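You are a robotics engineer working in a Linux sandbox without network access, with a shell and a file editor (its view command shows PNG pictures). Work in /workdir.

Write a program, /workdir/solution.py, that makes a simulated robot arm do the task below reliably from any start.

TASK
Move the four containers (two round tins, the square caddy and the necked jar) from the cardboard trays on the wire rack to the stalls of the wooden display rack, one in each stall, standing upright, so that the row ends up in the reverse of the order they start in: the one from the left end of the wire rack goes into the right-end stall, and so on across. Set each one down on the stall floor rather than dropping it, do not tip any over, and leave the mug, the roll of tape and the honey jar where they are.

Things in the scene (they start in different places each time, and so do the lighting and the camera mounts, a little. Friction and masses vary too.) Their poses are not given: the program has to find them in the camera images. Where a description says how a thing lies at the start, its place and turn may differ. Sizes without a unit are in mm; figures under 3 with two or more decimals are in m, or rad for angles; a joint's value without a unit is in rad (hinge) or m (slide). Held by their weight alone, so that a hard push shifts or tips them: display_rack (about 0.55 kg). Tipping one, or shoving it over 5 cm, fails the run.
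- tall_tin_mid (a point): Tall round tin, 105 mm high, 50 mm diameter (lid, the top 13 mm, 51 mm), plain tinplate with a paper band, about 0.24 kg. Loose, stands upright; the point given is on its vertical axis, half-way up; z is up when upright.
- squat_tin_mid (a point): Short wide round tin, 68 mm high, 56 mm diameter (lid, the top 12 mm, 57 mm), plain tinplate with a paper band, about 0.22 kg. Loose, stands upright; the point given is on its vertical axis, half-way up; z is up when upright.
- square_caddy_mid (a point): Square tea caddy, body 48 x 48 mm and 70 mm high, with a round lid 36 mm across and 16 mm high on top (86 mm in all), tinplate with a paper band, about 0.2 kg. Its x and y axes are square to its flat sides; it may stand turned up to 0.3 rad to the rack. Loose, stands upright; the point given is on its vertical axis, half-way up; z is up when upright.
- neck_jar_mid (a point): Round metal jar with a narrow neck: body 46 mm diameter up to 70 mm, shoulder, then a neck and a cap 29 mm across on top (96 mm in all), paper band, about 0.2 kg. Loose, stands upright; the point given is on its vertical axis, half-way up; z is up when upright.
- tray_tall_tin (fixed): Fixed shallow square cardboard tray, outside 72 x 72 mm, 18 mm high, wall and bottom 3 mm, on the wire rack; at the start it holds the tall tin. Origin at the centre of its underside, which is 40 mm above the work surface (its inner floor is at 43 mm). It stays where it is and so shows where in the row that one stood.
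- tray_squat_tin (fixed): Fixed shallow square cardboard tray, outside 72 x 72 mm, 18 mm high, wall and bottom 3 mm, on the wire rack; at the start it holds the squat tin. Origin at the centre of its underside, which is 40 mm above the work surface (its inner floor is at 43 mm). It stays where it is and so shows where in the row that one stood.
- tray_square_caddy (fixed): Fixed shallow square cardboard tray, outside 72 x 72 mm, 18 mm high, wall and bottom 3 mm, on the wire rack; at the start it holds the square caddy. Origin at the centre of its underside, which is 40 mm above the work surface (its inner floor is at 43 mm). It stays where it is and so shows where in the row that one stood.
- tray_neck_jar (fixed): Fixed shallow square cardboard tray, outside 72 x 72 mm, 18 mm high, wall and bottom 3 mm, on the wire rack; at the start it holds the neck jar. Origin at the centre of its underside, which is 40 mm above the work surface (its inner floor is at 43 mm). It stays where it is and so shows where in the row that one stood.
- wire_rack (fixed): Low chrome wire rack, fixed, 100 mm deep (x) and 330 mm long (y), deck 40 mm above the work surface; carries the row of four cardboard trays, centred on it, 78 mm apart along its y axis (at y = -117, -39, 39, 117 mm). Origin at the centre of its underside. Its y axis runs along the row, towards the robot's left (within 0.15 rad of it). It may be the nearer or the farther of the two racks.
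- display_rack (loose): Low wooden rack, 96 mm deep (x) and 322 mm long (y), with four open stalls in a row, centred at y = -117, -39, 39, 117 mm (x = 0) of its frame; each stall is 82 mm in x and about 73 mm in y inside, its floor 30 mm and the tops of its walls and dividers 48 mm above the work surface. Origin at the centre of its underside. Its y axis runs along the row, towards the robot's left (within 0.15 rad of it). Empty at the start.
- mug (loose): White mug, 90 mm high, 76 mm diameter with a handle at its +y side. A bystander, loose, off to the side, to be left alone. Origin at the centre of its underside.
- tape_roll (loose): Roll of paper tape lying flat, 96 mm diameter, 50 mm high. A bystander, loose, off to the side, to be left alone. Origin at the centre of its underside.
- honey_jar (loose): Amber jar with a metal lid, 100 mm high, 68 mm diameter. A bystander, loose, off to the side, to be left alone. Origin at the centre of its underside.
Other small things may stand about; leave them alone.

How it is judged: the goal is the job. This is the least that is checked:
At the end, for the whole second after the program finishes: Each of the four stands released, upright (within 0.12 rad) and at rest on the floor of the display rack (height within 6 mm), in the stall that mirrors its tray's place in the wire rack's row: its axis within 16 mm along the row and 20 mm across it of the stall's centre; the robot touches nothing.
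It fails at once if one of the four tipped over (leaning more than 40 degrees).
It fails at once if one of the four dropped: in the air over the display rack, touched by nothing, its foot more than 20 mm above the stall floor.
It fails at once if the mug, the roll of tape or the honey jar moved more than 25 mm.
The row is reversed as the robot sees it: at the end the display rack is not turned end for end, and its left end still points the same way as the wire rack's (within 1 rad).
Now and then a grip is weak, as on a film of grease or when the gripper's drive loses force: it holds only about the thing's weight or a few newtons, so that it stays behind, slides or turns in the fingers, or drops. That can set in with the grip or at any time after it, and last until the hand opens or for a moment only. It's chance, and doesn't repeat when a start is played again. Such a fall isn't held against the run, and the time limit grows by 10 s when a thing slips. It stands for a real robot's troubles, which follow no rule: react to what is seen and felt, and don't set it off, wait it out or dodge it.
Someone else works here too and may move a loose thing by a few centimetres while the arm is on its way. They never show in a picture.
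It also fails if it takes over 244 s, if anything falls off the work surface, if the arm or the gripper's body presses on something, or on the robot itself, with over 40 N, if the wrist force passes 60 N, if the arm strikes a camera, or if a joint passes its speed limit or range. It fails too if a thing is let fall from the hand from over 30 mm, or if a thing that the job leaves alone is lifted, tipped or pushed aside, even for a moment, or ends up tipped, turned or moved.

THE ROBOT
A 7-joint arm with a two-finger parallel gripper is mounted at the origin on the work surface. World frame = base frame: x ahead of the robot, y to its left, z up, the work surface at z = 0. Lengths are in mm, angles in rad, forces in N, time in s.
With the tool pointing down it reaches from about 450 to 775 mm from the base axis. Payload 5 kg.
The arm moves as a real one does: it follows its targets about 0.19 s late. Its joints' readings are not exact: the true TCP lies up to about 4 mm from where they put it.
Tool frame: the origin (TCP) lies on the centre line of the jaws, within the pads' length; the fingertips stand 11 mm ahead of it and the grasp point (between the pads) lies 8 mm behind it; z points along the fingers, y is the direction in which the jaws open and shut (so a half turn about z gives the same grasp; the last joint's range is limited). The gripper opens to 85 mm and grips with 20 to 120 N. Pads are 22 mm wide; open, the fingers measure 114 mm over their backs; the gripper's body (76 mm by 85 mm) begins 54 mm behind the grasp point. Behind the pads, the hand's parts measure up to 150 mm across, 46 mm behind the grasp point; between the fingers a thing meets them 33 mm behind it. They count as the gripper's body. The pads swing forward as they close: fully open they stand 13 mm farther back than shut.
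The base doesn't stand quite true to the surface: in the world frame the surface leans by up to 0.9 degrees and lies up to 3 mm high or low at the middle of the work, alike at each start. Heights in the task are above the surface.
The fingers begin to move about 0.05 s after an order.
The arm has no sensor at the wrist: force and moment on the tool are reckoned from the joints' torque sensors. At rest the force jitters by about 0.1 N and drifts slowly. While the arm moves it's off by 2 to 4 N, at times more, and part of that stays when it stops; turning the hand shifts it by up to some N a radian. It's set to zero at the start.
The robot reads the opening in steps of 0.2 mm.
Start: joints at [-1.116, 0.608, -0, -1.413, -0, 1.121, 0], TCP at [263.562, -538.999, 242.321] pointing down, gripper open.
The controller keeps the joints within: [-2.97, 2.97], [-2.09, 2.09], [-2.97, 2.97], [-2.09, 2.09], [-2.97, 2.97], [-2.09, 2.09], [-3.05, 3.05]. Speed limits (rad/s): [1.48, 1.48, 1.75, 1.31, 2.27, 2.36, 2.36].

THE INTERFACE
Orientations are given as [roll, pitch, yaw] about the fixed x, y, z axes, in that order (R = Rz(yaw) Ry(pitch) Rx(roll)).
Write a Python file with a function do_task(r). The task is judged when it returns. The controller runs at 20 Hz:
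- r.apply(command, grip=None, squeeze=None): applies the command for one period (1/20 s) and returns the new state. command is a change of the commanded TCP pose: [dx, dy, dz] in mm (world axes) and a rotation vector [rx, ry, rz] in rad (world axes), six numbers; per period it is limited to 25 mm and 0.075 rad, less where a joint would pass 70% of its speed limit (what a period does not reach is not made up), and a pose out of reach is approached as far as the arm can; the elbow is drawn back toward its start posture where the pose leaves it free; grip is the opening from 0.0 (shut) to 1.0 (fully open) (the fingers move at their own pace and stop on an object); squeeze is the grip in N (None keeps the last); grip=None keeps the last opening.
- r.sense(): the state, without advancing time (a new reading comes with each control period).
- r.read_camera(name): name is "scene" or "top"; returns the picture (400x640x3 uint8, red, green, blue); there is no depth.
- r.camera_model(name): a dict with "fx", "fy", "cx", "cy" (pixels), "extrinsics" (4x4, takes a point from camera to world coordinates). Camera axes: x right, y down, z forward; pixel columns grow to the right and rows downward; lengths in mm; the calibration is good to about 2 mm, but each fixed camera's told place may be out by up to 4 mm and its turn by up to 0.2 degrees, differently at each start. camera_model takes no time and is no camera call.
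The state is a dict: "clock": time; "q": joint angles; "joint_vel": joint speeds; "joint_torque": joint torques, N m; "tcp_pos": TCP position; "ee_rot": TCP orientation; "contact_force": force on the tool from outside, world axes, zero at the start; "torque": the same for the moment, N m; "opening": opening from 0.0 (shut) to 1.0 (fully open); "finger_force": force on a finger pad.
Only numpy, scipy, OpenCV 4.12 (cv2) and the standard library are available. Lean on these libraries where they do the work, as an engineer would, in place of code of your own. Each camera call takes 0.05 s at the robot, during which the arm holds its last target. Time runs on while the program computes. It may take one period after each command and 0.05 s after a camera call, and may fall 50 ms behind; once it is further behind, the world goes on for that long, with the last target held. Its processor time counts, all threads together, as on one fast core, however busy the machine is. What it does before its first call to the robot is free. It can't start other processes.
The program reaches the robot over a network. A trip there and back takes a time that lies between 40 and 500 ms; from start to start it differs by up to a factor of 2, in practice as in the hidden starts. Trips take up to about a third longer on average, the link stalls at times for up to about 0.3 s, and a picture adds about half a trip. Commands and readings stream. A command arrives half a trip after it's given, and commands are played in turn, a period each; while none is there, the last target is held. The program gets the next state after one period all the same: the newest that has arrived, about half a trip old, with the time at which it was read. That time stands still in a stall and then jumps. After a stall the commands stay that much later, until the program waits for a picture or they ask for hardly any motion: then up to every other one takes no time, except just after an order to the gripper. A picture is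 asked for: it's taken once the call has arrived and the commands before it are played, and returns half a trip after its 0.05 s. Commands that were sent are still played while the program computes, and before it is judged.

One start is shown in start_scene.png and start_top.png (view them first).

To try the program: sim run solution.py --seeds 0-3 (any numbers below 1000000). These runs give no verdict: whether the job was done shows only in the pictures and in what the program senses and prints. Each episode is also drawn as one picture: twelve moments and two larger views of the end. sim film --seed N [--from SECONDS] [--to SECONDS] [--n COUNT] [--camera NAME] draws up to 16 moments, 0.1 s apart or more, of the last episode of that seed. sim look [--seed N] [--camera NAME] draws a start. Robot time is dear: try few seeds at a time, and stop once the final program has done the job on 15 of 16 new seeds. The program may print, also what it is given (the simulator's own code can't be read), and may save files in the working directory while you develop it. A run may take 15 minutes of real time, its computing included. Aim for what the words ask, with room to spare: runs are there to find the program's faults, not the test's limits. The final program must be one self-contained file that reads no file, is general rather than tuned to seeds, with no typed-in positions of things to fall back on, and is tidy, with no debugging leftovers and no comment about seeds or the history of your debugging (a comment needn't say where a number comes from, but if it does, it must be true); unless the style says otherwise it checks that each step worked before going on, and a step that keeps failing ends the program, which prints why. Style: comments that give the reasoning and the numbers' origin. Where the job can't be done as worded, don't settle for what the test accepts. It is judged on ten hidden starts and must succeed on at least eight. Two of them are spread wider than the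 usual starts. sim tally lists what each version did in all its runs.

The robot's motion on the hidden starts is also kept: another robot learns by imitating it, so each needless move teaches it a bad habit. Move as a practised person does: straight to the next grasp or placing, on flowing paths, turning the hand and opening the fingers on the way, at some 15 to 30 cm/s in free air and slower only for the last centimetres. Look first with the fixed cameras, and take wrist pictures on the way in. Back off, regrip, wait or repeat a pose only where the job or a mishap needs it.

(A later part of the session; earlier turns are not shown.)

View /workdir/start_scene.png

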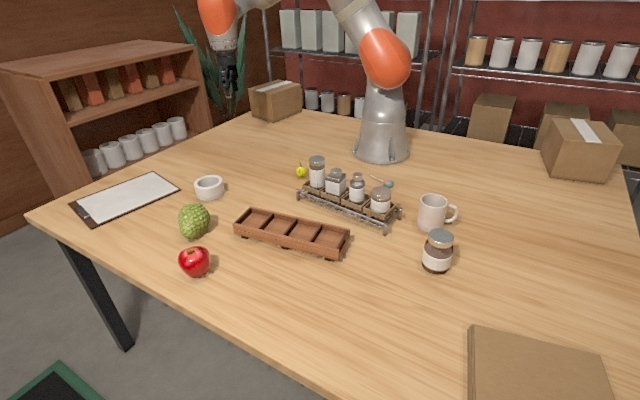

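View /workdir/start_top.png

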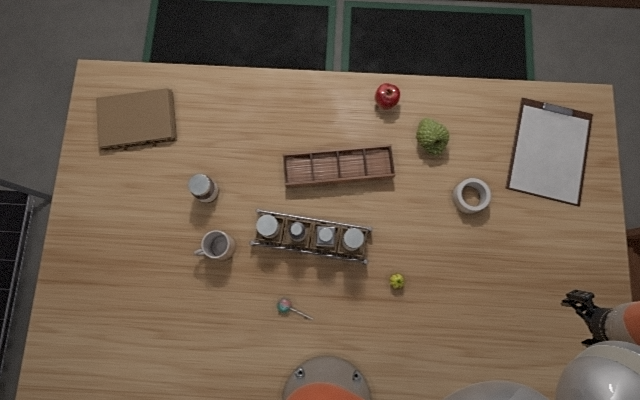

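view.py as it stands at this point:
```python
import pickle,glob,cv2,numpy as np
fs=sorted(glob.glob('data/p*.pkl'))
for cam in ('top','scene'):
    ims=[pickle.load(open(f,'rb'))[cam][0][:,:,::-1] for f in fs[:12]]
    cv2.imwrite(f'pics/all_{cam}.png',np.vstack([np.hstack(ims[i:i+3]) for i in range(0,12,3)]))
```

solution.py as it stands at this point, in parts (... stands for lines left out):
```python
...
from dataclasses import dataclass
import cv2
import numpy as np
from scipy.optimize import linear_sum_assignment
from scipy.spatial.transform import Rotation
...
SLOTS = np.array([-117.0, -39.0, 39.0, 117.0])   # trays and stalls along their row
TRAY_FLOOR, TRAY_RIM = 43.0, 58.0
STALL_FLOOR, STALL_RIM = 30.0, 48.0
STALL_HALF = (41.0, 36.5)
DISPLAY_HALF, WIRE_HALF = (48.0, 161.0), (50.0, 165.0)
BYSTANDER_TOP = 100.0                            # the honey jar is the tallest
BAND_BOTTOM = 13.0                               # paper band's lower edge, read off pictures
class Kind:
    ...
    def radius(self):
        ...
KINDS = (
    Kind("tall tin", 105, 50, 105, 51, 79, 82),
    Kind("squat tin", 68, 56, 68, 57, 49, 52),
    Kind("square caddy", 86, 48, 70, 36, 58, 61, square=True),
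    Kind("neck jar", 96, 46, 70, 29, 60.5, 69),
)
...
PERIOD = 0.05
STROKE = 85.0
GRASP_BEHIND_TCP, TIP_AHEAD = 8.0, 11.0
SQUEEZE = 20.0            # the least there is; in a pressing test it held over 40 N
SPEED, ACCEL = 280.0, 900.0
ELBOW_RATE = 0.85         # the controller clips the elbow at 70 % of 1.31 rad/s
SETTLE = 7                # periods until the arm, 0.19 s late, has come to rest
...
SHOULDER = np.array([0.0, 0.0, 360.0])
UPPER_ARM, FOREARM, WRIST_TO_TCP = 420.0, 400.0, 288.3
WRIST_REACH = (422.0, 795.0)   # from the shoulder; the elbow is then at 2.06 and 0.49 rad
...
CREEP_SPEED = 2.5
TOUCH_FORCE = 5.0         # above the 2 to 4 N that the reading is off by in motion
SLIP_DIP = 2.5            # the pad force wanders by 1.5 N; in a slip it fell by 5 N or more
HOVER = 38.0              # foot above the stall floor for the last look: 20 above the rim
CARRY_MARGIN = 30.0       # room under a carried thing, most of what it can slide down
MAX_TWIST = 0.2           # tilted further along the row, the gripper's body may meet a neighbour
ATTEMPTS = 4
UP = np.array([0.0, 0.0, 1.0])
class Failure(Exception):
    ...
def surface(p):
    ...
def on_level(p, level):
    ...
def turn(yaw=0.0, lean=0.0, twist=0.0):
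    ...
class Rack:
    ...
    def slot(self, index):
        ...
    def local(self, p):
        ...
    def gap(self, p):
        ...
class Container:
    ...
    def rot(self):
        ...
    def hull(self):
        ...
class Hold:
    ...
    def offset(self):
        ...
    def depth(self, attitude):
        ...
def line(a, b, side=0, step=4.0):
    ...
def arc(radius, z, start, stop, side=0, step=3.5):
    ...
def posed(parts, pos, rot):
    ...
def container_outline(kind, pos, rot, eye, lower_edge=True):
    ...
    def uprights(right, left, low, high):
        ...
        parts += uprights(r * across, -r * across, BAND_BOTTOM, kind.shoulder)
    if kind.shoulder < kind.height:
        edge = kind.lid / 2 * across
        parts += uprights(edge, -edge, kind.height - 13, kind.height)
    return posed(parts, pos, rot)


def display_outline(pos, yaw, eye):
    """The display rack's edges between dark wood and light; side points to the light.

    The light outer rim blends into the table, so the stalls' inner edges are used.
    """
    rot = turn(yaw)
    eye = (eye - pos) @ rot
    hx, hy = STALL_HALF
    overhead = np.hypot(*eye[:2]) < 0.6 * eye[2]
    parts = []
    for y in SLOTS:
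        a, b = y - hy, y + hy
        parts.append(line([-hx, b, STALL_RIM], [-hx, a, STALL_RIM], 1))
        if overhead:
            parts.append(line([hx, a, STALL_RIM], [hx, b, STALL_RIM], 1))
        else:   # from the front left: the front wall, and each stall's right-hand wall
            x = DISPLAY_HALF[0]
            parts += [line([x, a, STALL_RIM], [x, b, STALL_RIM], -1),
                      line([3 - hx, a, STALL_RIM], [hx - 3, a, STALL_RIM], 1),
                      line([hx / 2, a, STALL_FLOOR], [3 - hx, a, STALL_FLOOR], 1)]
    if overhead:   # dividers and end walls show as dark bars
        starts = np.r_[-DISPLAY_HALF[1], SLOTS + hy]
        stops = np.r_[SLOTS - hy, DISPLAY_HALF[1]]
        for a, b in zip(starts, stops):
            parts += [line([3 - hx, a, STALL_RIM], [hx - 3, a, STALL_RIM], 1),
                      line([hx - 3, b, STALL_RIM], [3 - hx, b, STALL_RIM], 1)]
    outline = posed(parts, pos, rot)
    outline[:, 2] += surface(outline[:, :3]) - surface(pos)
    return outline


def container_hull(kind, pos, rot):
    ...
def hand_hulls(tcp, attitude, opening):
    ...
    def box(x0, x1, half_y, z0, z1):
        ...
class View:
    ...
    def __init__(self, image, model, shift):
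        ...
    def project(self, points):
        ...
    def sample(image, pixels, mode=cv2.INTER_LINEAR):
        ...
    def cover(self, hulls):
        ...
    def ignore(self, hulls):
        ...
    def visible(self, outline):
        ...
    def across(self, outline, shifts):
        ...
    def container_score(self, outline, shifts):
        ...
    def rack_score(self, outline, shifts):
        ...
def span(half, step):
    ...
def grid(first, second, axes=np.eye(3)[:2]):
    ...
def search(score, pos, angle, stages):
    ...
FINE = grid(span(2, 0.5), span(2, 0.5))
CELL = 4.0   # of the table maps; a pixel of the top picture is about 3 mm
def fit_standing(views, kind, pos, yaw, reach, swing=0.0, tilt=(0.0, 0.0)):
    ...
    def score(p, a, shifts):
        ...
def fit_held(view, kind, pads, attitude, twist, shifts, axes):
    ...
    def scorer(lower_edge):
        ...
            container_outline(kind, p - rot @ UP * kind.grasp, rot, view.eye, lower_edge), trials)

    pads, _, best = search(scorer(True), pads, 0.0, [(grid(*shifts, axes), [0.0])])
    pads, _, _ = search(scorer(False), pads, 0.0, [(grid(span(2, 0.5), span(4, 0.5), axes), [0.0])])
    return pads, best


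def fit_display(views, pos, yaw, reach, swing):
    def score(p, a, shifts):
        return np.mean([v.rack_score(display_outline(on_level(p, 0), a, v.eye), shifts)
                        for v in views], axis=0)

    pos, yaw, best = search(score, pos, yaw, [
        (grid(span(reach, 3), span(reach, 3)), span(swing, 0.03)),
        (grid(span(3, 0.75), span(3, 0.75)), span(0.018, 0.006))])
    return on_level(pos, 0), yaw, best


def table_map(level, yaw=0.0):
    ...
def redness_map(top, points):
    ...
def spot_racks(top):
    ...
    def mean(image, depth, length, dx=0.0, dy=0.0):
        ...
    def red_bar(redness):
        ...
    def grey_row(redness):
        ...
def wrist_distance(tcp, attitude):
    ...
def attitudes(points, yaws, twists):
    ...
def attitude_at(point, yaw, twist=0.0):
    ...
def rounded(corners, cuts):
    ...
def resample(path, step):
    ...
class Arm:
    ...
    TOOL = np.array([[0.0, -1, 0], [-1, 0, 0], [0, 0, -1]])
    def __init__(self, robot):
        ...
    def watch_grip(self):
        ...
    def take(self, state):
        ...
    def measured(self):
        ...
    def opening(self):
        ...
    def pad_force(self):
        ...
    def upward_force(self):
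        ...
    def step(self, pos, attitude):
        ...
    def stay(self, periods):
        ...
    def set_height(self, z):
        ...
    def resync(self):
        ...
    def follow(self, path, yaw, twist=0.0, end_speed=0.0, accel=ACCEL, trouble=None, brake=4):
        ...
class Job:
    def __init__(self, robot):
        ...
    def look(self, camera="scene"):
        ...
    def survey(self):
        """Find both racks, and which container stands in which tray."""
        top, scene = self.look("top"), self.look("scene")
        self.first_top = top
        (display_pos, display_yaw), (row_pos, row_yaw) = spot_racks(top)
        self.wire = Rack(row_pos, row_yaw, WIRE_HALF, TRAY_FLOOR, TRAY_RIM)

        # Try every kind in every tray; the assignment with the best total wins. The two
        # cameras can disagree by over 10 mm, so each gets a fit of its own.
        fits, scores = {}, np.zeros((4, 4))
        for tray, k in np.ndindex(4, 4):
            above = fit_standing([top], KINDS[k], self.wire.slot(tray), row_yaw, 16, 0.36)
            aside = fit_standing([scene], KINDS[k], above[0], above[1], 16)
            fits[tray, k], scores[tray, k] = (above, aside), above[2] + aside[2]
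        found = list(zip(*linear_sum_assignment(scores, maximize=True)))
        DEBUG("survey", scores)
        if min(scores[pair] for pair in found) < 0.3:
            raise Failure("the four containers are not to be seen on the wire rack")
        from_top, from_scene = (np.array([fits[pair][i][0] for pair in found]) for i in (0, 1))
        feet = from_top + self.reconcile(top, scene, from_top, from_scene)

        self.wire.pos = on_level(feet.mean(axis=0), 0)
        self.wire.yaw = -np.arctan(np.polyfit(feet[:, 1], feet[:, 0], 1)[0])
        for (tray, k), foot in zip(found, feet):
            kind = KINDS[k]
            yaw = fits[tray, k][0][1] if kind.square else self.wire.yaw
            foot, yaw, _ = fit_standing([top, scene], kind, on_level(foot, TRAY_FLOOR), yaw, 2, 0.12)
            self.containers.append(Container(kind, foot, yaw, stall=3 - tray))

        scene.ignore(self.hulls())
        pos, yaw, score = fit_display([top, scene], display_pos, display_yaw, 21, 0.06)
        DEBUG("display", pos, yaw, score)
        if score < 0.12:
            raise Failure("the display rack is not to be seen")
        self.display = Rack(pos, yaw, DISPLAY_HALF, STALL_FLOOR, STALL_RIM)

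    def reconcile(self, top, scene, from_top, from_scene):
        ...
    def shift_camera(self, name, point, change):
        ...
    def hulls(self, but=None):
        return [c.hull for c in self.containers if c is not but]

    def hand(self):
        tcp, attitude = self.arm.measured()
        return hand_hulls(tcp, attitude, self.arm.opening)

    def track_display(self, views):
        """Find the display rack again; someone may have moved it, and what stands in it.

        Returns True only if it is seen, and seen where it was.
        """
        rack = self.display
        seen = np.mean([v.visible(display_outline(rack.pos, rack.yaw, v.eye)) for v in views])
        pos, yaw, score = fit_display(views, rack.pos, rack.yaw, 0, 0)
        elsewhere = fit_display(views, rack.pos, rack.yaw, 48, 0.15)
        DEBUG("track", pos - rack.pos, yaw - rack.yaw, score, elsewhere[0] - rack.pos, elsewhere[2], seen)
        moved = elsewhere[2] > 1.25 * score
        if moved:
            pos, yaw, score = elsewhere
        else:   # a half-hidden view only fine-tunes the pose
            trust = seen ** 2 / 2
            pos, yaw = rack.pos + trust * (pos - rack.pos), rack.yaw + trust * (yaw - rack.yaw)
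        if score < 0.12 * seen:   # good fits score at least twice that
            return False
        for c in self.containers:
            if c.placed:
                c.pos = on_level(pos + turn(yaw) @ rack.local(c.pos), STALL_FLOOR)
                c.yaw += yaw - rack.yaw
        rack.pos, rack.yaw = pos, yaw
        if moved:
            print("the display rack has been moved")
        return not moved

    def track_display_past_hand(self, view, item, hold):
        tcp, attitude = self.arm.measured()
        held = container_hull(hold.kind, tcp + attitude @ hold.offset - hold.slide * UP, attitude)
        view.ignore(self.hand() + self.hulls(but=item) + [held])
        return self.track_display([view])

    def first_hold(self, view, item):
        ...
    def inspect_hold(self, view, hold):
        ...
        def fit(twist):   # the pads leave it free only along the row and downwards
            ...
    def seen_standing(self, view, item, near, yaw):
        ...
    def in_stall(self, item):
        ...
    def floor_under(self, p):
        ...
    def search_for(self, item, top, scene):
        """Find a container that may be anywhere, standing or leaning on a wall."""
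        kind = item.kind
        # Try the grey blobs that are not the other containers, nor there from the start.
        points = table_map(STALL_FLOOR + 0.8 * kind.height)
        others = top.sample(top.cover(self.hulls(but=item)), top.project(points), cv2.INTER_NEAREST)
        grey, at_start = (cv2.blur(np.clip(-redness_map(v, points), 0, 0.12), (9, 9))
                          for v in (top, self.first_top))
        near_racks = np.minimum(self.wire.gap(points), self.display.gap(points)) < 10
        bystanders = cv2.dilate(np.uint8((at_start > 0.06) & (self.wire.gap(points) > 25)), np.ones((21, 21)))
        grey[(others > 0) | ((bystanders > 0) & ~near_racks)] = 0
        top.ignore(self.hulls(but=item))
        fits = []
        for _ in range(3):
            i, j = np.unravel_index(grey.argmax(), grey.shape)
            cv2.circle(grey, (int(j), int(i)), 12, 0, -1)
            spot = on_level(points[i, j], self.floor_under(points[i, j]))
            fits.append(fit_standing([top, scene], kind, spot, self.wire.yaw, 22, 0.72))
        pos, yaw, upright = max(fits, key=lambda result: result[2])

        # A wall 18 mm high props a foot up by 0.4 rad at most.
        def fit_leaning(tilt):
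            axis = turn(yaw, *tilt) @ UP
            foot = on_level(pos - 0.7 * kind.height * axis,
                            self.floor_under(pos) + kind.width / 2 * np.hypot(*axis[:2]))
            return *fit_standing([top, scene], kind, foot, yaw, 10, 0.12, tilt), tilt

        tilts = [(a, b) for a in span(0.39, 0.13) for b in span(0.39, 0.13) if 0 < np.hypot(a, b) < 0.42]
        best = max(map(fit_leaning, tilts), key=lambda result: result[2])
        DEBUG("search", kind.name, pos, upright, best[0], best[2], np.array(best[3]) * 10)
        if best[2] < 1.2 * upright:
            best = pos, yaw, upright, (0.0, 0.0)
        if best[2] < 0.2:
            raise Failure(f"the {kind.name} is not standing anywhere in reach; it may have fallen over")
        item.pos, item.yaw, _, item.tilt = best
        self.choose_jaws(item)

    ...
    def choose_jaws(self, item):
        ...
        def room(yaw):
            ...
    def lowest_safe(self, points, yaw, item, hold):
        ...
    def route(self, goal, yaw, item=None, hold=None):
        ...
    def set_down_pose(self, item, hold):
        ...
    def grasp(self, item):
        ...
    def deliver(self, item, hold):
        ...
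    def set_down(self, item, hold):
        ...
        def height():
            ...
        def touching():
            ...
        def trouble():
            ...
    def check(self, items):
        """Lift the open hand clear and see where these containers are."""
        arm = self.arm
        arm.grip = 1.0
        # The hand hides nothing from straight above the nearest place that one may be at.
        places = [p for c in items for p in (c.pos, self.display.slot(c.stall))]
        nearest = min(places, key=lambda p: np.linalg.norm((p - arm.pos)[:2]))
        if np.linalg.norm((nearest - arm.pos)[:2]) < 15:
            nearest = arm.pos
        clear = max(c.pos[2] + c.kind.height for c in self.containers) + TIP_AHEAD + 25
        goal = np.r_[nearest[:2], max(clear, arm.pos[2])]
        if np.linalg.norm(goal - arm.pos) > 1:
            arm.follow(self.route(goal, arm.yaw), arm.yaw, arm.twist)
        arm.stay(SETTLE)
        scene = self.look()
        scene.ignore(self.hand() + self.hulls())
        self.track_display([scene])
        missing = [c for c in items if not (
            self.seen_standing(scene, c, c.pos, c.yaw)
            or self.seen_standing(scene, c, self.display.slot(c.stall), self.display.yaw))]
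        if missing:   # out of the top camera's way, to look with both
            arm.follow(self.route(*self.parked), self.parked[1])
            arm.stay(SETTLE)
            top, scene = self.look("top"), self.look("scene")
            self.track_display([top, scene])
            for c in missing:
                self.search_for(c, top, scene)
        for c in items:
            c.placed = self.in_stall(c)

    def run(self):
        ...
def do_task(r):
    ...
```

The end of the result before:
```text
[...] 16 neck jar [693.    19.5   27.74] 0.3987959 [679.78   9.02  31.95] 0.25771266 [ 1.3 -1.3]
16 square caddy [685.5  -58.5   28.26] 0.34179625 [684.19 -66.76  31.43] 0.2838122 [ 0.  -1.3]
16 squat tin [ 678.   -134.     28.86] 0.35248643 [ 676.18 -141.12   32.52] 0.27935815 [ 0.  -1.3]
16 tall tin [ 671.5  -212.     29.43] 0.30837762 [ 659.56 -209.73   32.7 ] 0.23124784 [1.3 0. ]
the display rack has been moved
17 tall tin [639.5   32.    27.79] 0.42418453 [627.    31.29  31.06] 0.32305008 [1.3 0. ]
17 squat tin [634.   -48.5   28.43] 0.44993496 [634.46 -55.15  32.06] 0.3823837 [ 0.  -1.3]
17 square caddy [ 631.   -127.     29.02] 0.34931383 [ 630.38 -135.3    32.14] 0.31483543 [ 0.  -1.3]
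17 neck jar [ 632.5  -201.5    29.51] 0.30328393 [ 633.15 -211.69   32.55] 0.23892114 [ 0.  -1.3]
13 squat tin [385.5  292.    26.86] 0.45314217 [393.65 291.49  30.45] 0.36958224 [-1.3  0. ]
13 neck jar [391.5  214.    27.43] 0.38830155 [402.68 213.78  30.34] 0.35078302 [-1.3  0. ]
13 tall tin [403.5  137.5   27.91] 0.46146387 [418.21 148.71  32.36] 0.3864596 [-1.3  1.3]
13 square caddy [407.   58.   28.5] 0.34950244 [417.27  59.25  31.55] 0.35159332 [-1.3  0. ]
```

```bash
cd /workdir; cat > rk.py <<'E'
import pickle,glob
import solution as S
from solution import *
S.DEBUG=lambda *a:None
np.set_printoptions(precision=2,suppress=True,linewidth=200);o=[]
for f in sorted(glob.glob('data/p*.pkl')):
    d=pickle.load(open(f,'rb'))
    class R:
        def sense(s): return d['s']
        def camera_model(s,c): return d[c+'_m']
        def read_camera(s,c): return d[c][1]
    J=Job(R());J.survey();top,v=J.look('top'),J.look('scene');v.ignore(J.hulls());D=J.display
    a=fit_display([top],D.pos,D.yaw,6,.03);b=fit_display([v],D.pos,D.yaw,48,.15)
    E=display_outline(b[0],b[1],v.eye);side=v.rack_score(E,np.outer([-4,4],turn(b[1])[:,1])).max()
    o.append([*D.pos[:2],D.local(v.eye)[1],*((b[0]-a[0])@turn(D.yaw))[:2],(b[1]-a[1])*100,b[2],side/b[2]])
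o=np.array(o);print(o[np.argsort(o[:,2])]);print(o.mean(0),o.std(0))
E
python3 rk.py; python3 - <<'E'
s=open('/workdir/solution.py').read()
def rep(a,b):
    global s
    assert s.count(a)==1,(s.count(a),a)
    s=s.replace(a,b)
rep("if best[2] < 0.2:","if best[2] < 0.25:   # in recorded pictures: fallen up to 0.22, otherwise 0.28 or more")
rep('''        else:   # from the front left: the front wall, and each stall's right-hand wall
            x = DISPLAY_HALF[0]
            parts += [line([x, a, STALL_RIM], [x, b, STALL_RIM], -1),
                      line([3 - hx, a, STALL_RIM], [hx - 3, a, STALL_RIM], 1),
                      line([hx / 2, a, STALL_FLOOR], [3 - hx, a, STALL_FLOOR], 1)]
    if overhead:   # dividers and end walls show as dark bars
''','''        else:   # from the front: the front wall, and the side wall that faces the camera
            wall, side = (a, 1) if eye[1] > y else (b, -1)
            parts += [line([front, a, STALL_RIM], [front, b, STALL_RIM], -1),
                      line([3 - hx, wall, STALL_RIM], [hx - 3, wall, STALL_RIM], side),
                      line([hx / 2, wall, STALL_FLOOR], [3 - hx, wall, STALL_FLOOR], side)]
    if not overhead:   # the ends fix its place along the row when the side walls are edge-on
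        for side in (-1, 1):
            y = side * end
            if side * eye[1] < end + 150:
                parts.append(line([front, y, STALL_FLOOR - 8], [front, y, STALL_RIM], side, 2.0))
                parts.append(line([front, y, STALL_RIM], [-hx, y, STALL_RIM], side))
    else:   # dividers and end walls show as dark bars
''')
rep('''        starts = np.r_[-DISPLAY_HALF[1], SLOTS + hy]
        stops = np.r_[SLOTS - hy, DISPLAY_HALF[1]]
        for a, b in zip(starts, stops):''','''        for a, b in zip(np.r_[-end, SLOTS + hy], np.r_[SLOTS - hy, end]):''')
rep("    hx, hy = STALL_HALF\n","    (hx, hy), (front, end) = STALL_HALF, DISPLAY_HALF\n")
open('/workdir/solution.py','w').write(s)
E
python3 rk.py
```

```text
[[ 395.49  173.11  203.24   -0.47    3.06   -2.4     0.31    0.63]
 [ 704.64  145.72  294.47    1.      3.69    0.6     0.52    0.75]
 [ 705.6    10.99  410.7     0.22    2.24    0.6     0.51    0.85]
 [ 498.95  154.43  417.08    1.27   -4.38    0.      0.67    0.84]
 [ 502.25   62.5   418.78    2.09    5.32    0.      0.67    0.84]
 [ 635.49   77.35  485.28    1.66   -1.32    0.      0.8     0.83]
 [ 444.63   88.53  487.5     0.23    3.82    0.      0.54    0.91]
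 [ 710.69   10.28  488.31    0.79   -0.71    0.      0.74    0.85]
 [ 657.64   65.15  494.66   -1.88    2.78    0.      0.69    0.88]
 [ 424.65   94.36  509.08    3.55    6.61   -0.6     0.61    0.88]
 [ 429.98 -136.37  515.84    2.11    5.04    0.      0.42    0.9 ]
 [ 472.76   -6.23  550.75    1.27    2.39    0.6     0.49    0.89]
 [ 625.2   -96.83  601.66   -0.55   -4.53    0.      0.62    0.89]
 [ 683.54  -94.47  644.78    2.24    0.22    0.      0.62    0.88]]
[563.68  39.18 465.87   0.97   1.73  -0.09   0.59   0.84] [116.39  93.2  110.26   1.34   3.31   0.71   0.13   0.07]
[[ 395.49  173.86  202.49   -0.39    3.8    -1.2     0.3     0.63]
 [ 704.64  145.72  294.47    1.      3.69    0.6     0.51    0.74]
 [ 705.6    10.99  410.7     0.22    2.24    0.6     0.51    0.86]
 [ 498.95  154.43  417.08    1.27   -4.38    0.      0.64    0.82]
 [ 502.25   63.25  418.03    2.09    5.32    0.      0.66    0.86]
 [ 635.49   78.1   484.53    1.66   -1.32   -0.6     0.77    0.86]
 [ 444.63   88.53  487.5     0.12    4.56    0.      0.52    0.9 ]
 [ 710.69   11.03  487.56    0.75    0.04    0.      0.73    0.82]
 [ 657.64   65.9   493.92   -1.98    3.52    0.      0.67    0.89]
 [ 424.65   95.11  508.34    2.81    6.49   -0.6     0.6     0.91]
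 [ 429.98 -136.37  515.84    2.11    5.04   -0.6     0.38    0.91]
 [ 472.76   -5.48  550.01    1.19    3.13    0.6     0.49    0.88]
 [ 625.2   -96.08  597.03   -0.61   -3.78    0.      0.6     0.88]
 [ 683.54  -94.47  644.78    2.16    0.97    0.      0.61    0.87]]
[563.68  39.61 465.16   0.89   2.09  -0.09   0.57   0.85] [116.39  93.23 109.91   1.26   3.24   0.5    0.12   0.07]
```

```bash
cd /workdir; cat > rk2.py <<'E'
import pickle,glob
import solution as S
from solution import *
S.DEBUG=lambda *a:None
X,Y=np.meshgrid(np.arange(60,-60,-.45),np.arange(180,-180,-.38),indexing='ij');rows=[]
for n in (1,13,8,9,12,6):
    d=pickle.load(open('data/p%03d.pkl'%n,'rb'))
    class R:
        def sense(s): return d['s']
        def camera_model(s,c): return d[c+'_m']
        def read_camera(s,c): return d[c][1]
    J=Job(R());J.survey();top,v=J.look('top'),J.look('scene');v.ignore(J.hulls());D=J.display;row=[]
    for w,c in ((top,'top'),(v,'scene')):
        p,y,_=fit_display([w],D.pos,D.yaw,9,.03)
        P=np.dstack([X,Y,np.full_like(X,48)])@turn(y).T+p
        im=cv2.convertScaleAbs(w.sample(d[c][1],w.project(P),cv2.INTER_CUBIC)[...,::-1].copy(),alpha=1.7 if c=='top' else 1.3)
        for a in (-48,0,48):
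            for b in (-161,-153.5,-80.5,-75.5,-2.5,2.5,75.5,80.5,153.5,161): cv2.circle(im,(int((180-b)/.38),int((60-a)/.45)),2,(0,255,0),-1)
        row.append(im)
    rows.append(np.hstack(row))
cv2.imwrite('pics/rect.png',np.vstack(rows))
E
python3 rk2.py
```

View /workdir/pics/rect.png

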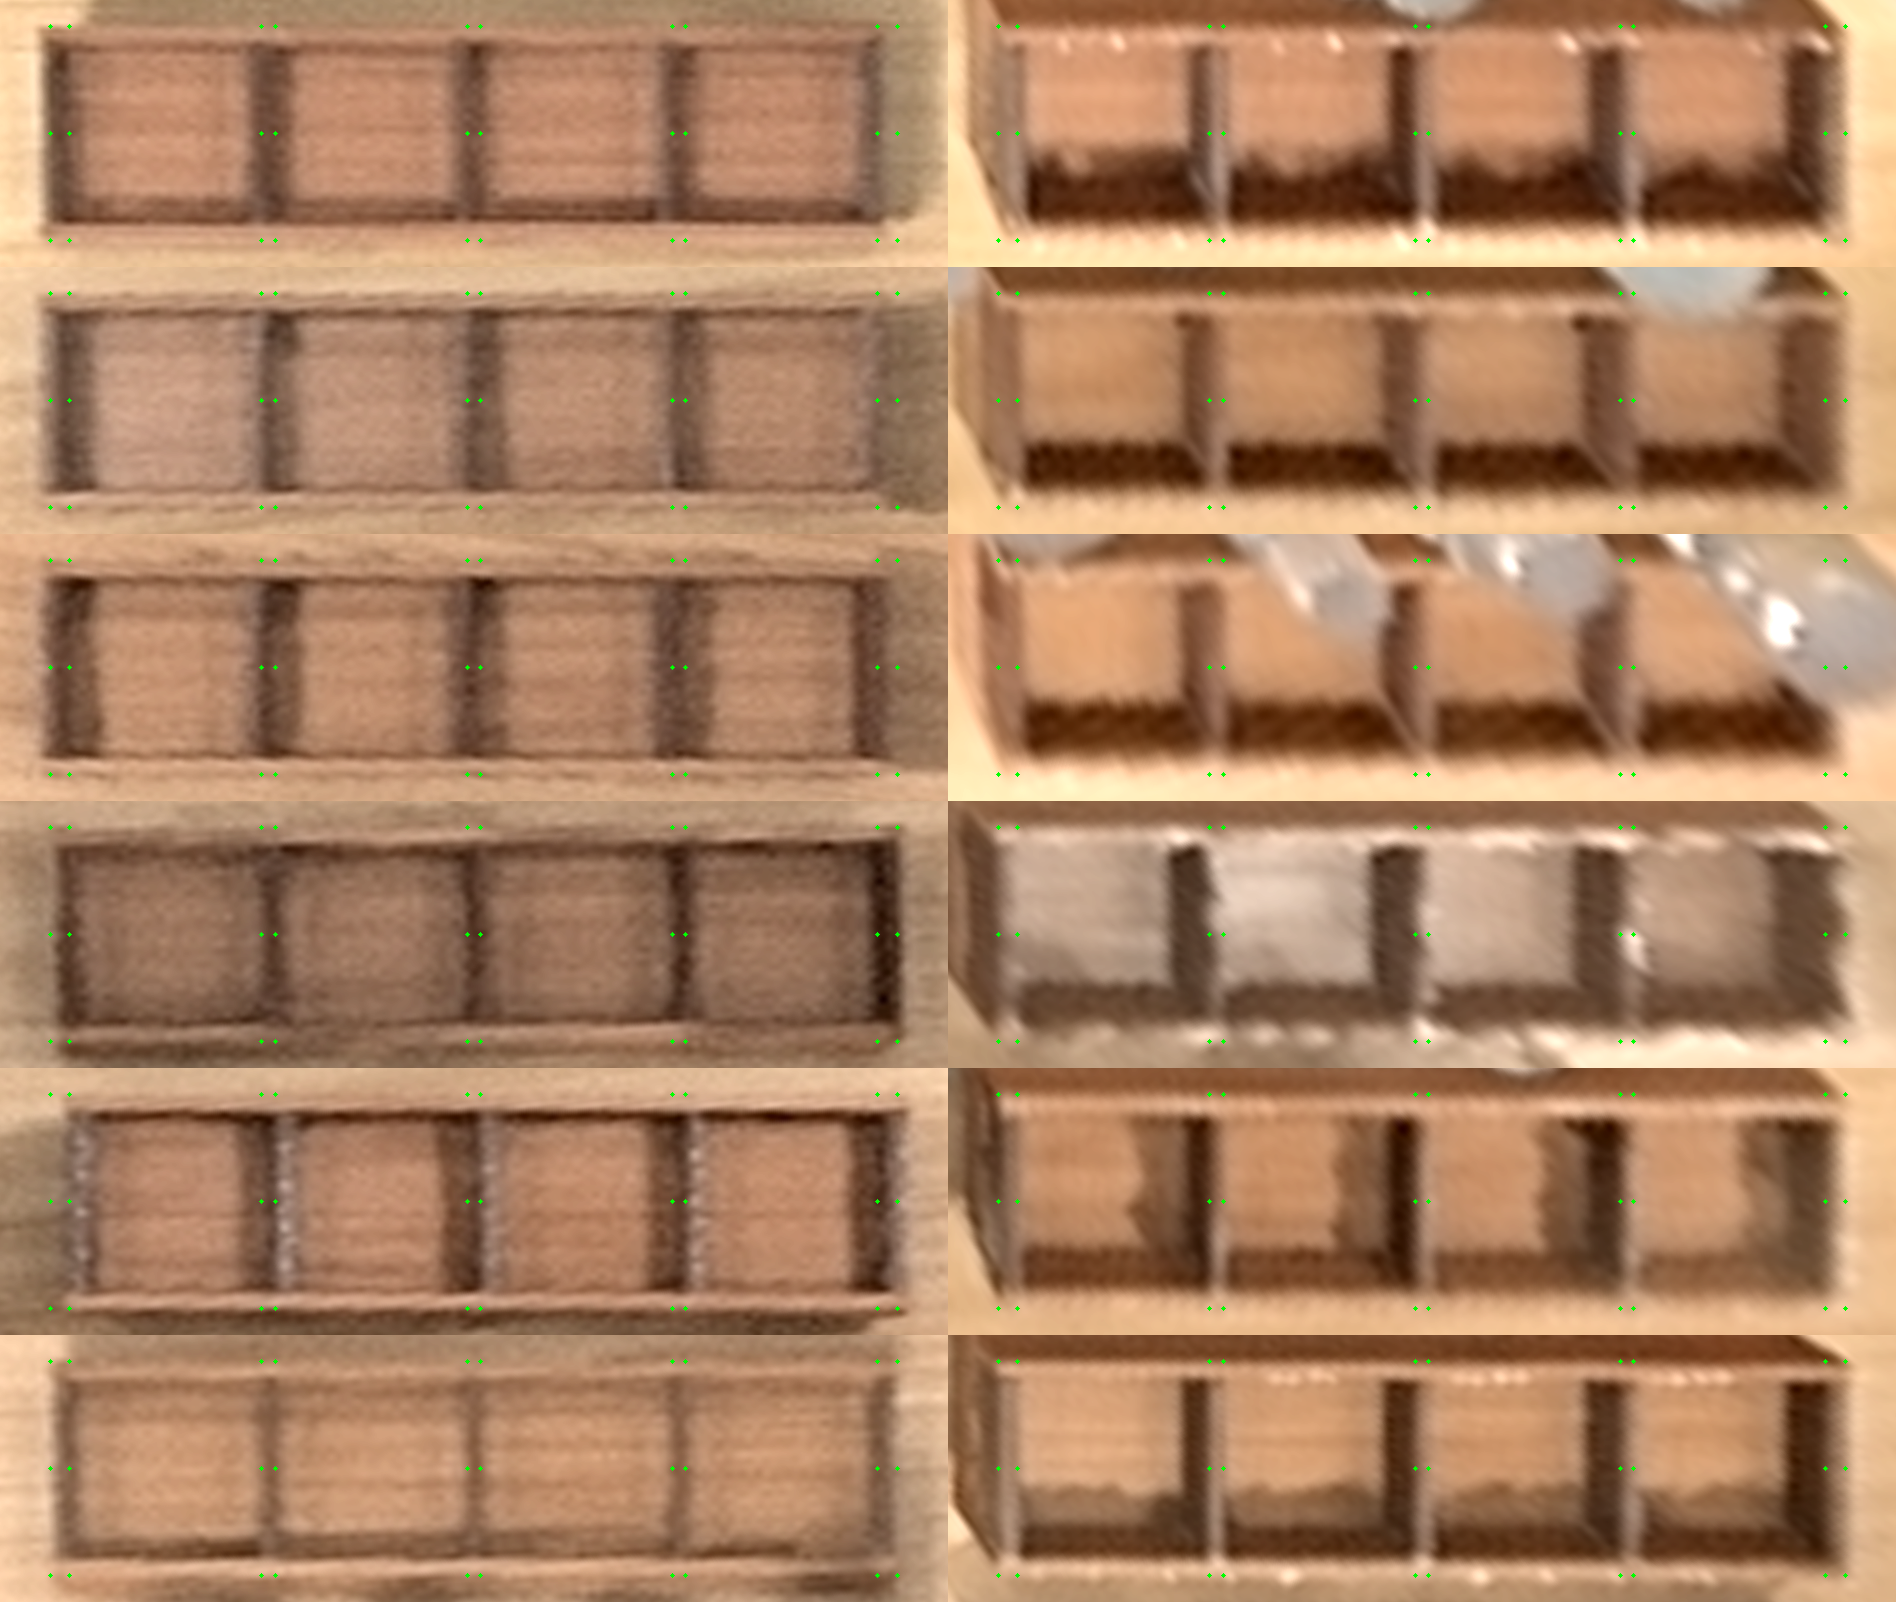

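```bash
cd /workdir; python3 - <<'E'
s=open('solution.py').read()
def rep(a,b):
    global s
    assert s.count(a)==1,(s.count(a),a)
    s=s.replace(a,b)
def between(a,b,new):
    global s
    i=s.index(a);j=s.index(b,i);s=s[:i]+new+s[j:]
between('def display_outline','    outline = posed(parts, pos, rot)','''def display_outline(pos, yaw, eye):
    """The display rack's edges between dark wood and light, as the scene camera sees them
    from the front; here side points to the light.

    The light outer rim blends into the table, so mostly the stalls' inner edges are used.
    """
    rot = turn(yaw)
    eye = (eye - pos) @ rot
    (hx, hy), (front, end) = STALL_HALF, DISPLAY_HALF
    parts = []
    for y in SLOTS:   # the back wall, the front wall and the side wall that faces the camera
        a, b = y - hy, y + hy
        wall, side = (a, 1) if eye[1] > y else (b, -1)
        parts += [line([-hx, b, STALL_RIM], [-hx, a, STALL_RIM], 1),
                  line([front, a, STALL_RIM], [front, b, STALL_RIM], -1),
                  line([3 - hx, wall, STALL_RIM], [hx - 3, wall, STALL_RIM], side),
                  line([hx / 2, wall, STALL_FLOOR], [3 - hx, wall, STALL_FLOOR], side)]
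    for side in (-1, 1):   # the ends fix its place along the row when the side walls are edge-on
        if side * eye[1] < end + 150:
            y = side * end
            parts += [line([front, y, STALL_FLOOR - 8], [front, y, STALL_RIM], side, 2.0),
                      line([front, y, STALL_RIM], [-hx, y, STALL_RIM], side)]
''')
between('def fit_display','    pos, yaw, best = search','''def fit_display(scene, pos, yaw, reach, swing):
    """Fit the display rack. From the top, its dividers merge with their shadows and seem up
    to 5 mm out of place, so only the scene camera is used."""
    def score(p, a, shifts):
        return scene.rack_score(display_outline(on_level(p, 0), a, scene.eye), shifts)

''')
rep("fit_display([top, scene], display_pos, display_yaw, 21, 0.06)","fit_display(scene, display_pos, display_yaw, 30, 0.09)")
rep("def track_display(self, views)","def track_display(self, view)")
rep("np.mean([v.visible(display_outline(rack.pos, rack.yaw, v.eye)) for v in views])","view.visible(display_outline(rack.pos, rack.yaw, view.eye))")
s=s.replace("fit_display(views,","fit_display(view,").replace("track_display([view])","track_display(view)").replace("track_display([scene])","track_display(scene)")
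rep("            self.track_display([top, scene])\n","            self.track_display(scene)\n")
rep("        moved = elsewhere[2] > 1.25 * score\n","""        # The fine fit reaches 3 mm, and 4 mm along the row costs it a tenth of its score.
        moved = elsewhere[2] > 1.08 * score and np.linalg.norm(elsewhere[0] - rack.pos) > 5
        moved = moved or elsewhere[2] > 1.25 * score
""")
open('solution.py','w').write(s)
E
cat > mk.sh <<'E'
cat solution.py rec.py > dev.py
cat >> dev.py <<'F'
def DEBUG(*a):
    NOTE(*a)
    if a[0]!='survey': print('%.1f'%NOTE.__self__.r.sense()['clock'],*[np.round(x,3 if np.ndim(x)==0 else 1) if isinstance(x,(float,np.ndarray,np.floating)) else x for x in a])
F
E
sh mk.sh; sim run dev.py --seeds 100-107 > out1.txt; grep -v -e track -e drawn -e inhand -e grasp -e ' display' out1.txt
```

```text
seed 100: ran (42.76 s, 1.86 s of it while the program computed)
  peaks (forces smoothed over 0.04 s; joint_speed as a share of its limit): {'wrist_N': 13.14, 'joint_speed': 0.62}
  printed:
    7.7 hold [  0.    0.5 -13. ] -0.0 0.136 1.158 False
    the square caddy has slipped: 13 mm down, turned -0.00 rad
    14.7 touch 5.128 0.172 0.498 False
    16.6 seen square caddy [3. 0. 0.] 0.299
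    21.5 hold [0.  2.  3.5] -0.0 0.189 1.0 False
    23.6 touch -0.018 6.88 0.828 False
    29.3 hold [ 0.   0.5 -2.5] -0.0 0.19 1.0 False
    32.1 touch 1.076 5.018 0.308 False
    37.2 hold [0.  1.5 2.5] -0.0 0.226 1.0 False
    39.3 touch 0.098 6.146 0.686 False
    41.2 seen square caddy [-0.5  1.5  0. ] 0.331
    41.2 seen neck jar [-4.5 -4.   0. ] 0.353
    41.2 seen tall tin [4.5 3.  0. ] 0.356
    41.2 seen squat tin [-1.5 -1.5  0. ] 0.439
    done: all four stand in their stalls, in reverse order
    log 28
seed 101: ran (42.76 s, 1.7 s of it while the program computed)
  peaks (forces smoothed over 0.04 s; joint_speed as a share of its limit): {'wrist_N': 30.22, 'joint_speed': 0.63}
  printed:
    7.9 hold [-0.  2. -5.] -0.0 0.141 1.0 False
    the neck jar has slipped: 5 mm down, turned -0.00 rad
    13.4 touch 0.016 5.976 0.775 False
    20.1 hold [-0.  -5.5 -0.5] -0.0 0.141 1.0 False
    22.6 touch -0.21 9.953 1.188 False
    28.7 hold [ 0.  -2.  -0.5] -0.0 0.156 1.0 False
    31.0 touch 0.196 5.615 0.568 False
    37.2 hold [ 0.  -4.5  0.5] -0.0 0.086 1.101 False
    39.4 touch -0.043 12.898 1.382 False
    41.2 seen neck jar [-0.5 -1.   0. ] 0.304
    41.2 seen tall tin [-3.5 -2.   0. ] 0.203
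    41.2 seen squat tin [0. 2. 0.] 0.305
    41.2 seen square caddy [-2.5 -1.5  0. ] 0.232
    done: all four stand in their stalls, in reverse order
    log 26
seed 102: ran (39.91 s, 1.9 s of it while the program computed)
  peaks (forces smoothed over 0.04 s; joint_speed as a share of its limit): {'wrist_N': 22.39, 'joint_speed': 0.6}; upsets: ['display_rack was moved 26 mm at 4.1 s']
  printed:
    8.2 hold [-0. -2. -6.] 0.0 0.174 1.0 False
    the tall tin has slipped: 6 mm down, turned 0.00 rad
    11.4 touch 6.308 5.864 0.6 False
    13.2 seen tall tin [1.5 0.5 0. ] 0.311
    18.7 hold [-0.  0.  0.] 0.0 0.101 1.0 False
    20.9 touch -0.036 5.309 0.0 False
    26.1 hold [-0.  -1.   1.5] 0.0 0.15 1.0 False
    28.3 touch 0.178 5.238 0.091 False
    33.6 hold [ 0.   1.5 -9. ] 0.0 0.183 1.0 True
    the neck jar has slipped: 9 mm down, turned 0.00 rad
    35.5 touch 12.893 6.054 0.463 False
    37.2 seen neck jar [-2.  -1.5  0. ] 0.27
    38.4 seen tall tin [-1.5  0.5  0. ] 0.402
    38.4 seen square caddy [0.  0.5 0. ] 0.276
    38.4 seen squat tin [-0.5  0.   0. ] 0.338
    38.4 seen neck jar [0.5 0.5 0. ] 0.278
    done: all four stand in their stalls, in reverse order
    log 27
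seed 103: stopped at 21.71 s: the force at the wrist passed 60 N (21.71 s, 1.03 s of it while the program computed)
  peaks (forces smoothed over 0.04 s; joint_speed as a share of its limit): {'wrist_N': 60.26, 'joint_speed': 0.63}; upsets: ['display_rack was moved 18 mm at 7.5 s']
  printed:
    8.8 hold [-0. -2.  0.] 0.0 0.151 1.0 False
    10.6 hold [-0.   3.  -2.5] 0.0 0.175 1.085 False
    13.7 touch 0.335 8.333 1.683 False
    20.0 hold [-0.   3.5 -1.5] 0.0 0.068 1.039 False
    21.5 touch 5.306 19.383 1.099 False
    log 25
seed 104: ran (37.9 s, 1.56 s of it while the program computed)
  peaks (forces smoothed over 0.04 s; joint_speed as a share of its limit): {'wrist_N': 15.73, 'joint_speed': 0.61}
  printed:
    8.6 hold [ 0.  0. -0.] 0.0 0.187 1.0 False
    10.8 touch 0.206 5.369 0.0 False
    16.7 hold [0.  1.5 2. ] 0.0 0.185 1.0 False
    18.9 touch 0.114 5.473 0.45 False
    24.7 hold [0.  0.5 1.5] 0.0 0.147 1.0 False
    26.9 touch 0.159 7.019 0.15 False
    32.2 hold [ 0.  -0.5  1.5] 0.0 0.141 1.0 False
    34.5 touch 0.037 6.315 0.023 False
    36.4 seen squat tin [-1.  1.  0.] 0.452
    36.4 seen neck jar [-0.5 -2.5  0. ] 0.309
    36.4 seen tall tin [0.5 0.5 0. ] 0.398
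    36.4 seen square caddy [ 0.  -1.5  0. ] 0.344
    done: all four stand in their stalls, in reverse order
    log 29
seed 105: ran (43.38 s, 1.94 s of it while the program computed)
  peaks (forces smoothed over 0.04 s; joint_speed as a share of its limit): {'wrist_N': 42.69, 'joint_speed': 0.64}; upsets: ['display_rack was moved 29 mm at 4.2 s']
  printed:
    7.7 hold [-0.   1.5  1. ] 0.0 0.242 1.0 False
    11.8 touch -2.382 4.636 0.45 False
    13.8 seen neck jar [-1.5 -1.   0. ] 0.403
    20.1 hold [0.  0.5 0. ] 0.0 0.215 1.0 False
    22.4 touch -0.015 6.649 0.261 False
    28.5 hold [-0. -1.  0.] 0.0 0.232 1.009 False
    30.7 touch 0.169 5.305 0.3 False
    37.2 hold [0.  2.5 1.5] 0.0 0.145 1.026 False
    38.8 touch 2.825 15.478 0.751 False
    40.7 seen square caddy [ 0.5 -0.5  0. ] 0.23
    41.8 seen neck jar [0.5 0.  0. ] 0.382
    41.8 seen squat tin [-1.5 -2.   0. ] 0.267
    41.8 seen tall tin [3.  1.5 0. ] 0.339
    41.8 seen square caddy [0.  0.5 0. ] 0.231
    done: all four stand in their stalls, in reverse order
    log 32
seed 106: ran (36.82 s, 1.59 s of it while the program computed)
  peaks (forces smoothed over 0.04 s; joint_speed as a share of its limit): {'wrist_N': 36.94, 'joint_speed': 0.63}
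  printed:
    8.2 hold [0.  1.5 2.5] -0.0 0.25 1.006 False
    10.1 touch 0.43 10.042 1.014 False
    16.2 hold [0.  1.  3.5] 0.0 0.138 1.047 False
    18.4 touch -0.003 14.59 0.284 False
    23.7 hold [-0.   0.   1.5] 0.0 0.239 1.029 False
    25.8 touch 0.293 6.694 0.251 False
    31.1 hold [ 0.  -0.5 -1. ] 0.0 0.19 1.03 False
    33.6 touch 0.107 6.234 0.164 False
    35.4 seen squat tin [-2.5  1.5  0. ] 0.455
    35.4 seen square caddy [ 0.5 -0.5  0. ] 0.302
    35.4 seen tall tin [0.5 0.5 0. ] 0.424
    35.4 seen neck jar [0.  0.5 0. ] 0.336
    done: all four stand in their stalls, in reverse order
    log 30
seed 107: ran (37.53 s, 1.77 s of it while the program computed)
  peaks (forces smoothed over 0.04 s; joint_speed as a share of its limit): {'wrist_N': 14.73, 'joint_speed': 0.65}
  printed:
    7.6 hold [-0.  4.  1.] 0.0 0.184 1.0 False
    10.7 touch -0.876 5.191 0.915 False
    16.6 hold [0.  1.  3.5] 0.0 0.131 1.16 False
    18.8 touch -0.043 5.557 0.327 False
    24.1 hold [ 0.  -2.5  0. ] 0.0 0.207 1.0 False
    26.2 touch 0.075 5.007 0.75 False
    32.0 hold [ 0.  -0.   0.5] 0.0 0.18 1.141 False
    34.1 touch 0.027 7.022 0.123 False
    36.0 seen square caddy [-2.  1.  0.] 0.393
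    36.0 seen tall tin [-3.  -2.5  0. ] 0.237
    36.0 seen neck jar [ 2.  -0.5  0. ] 0.401
    36.0 seen squat tin [-1.5 -0.5  0. ] 0.307
    done: all four stand in their stalls, in reverse order
    log 31
8 run
```

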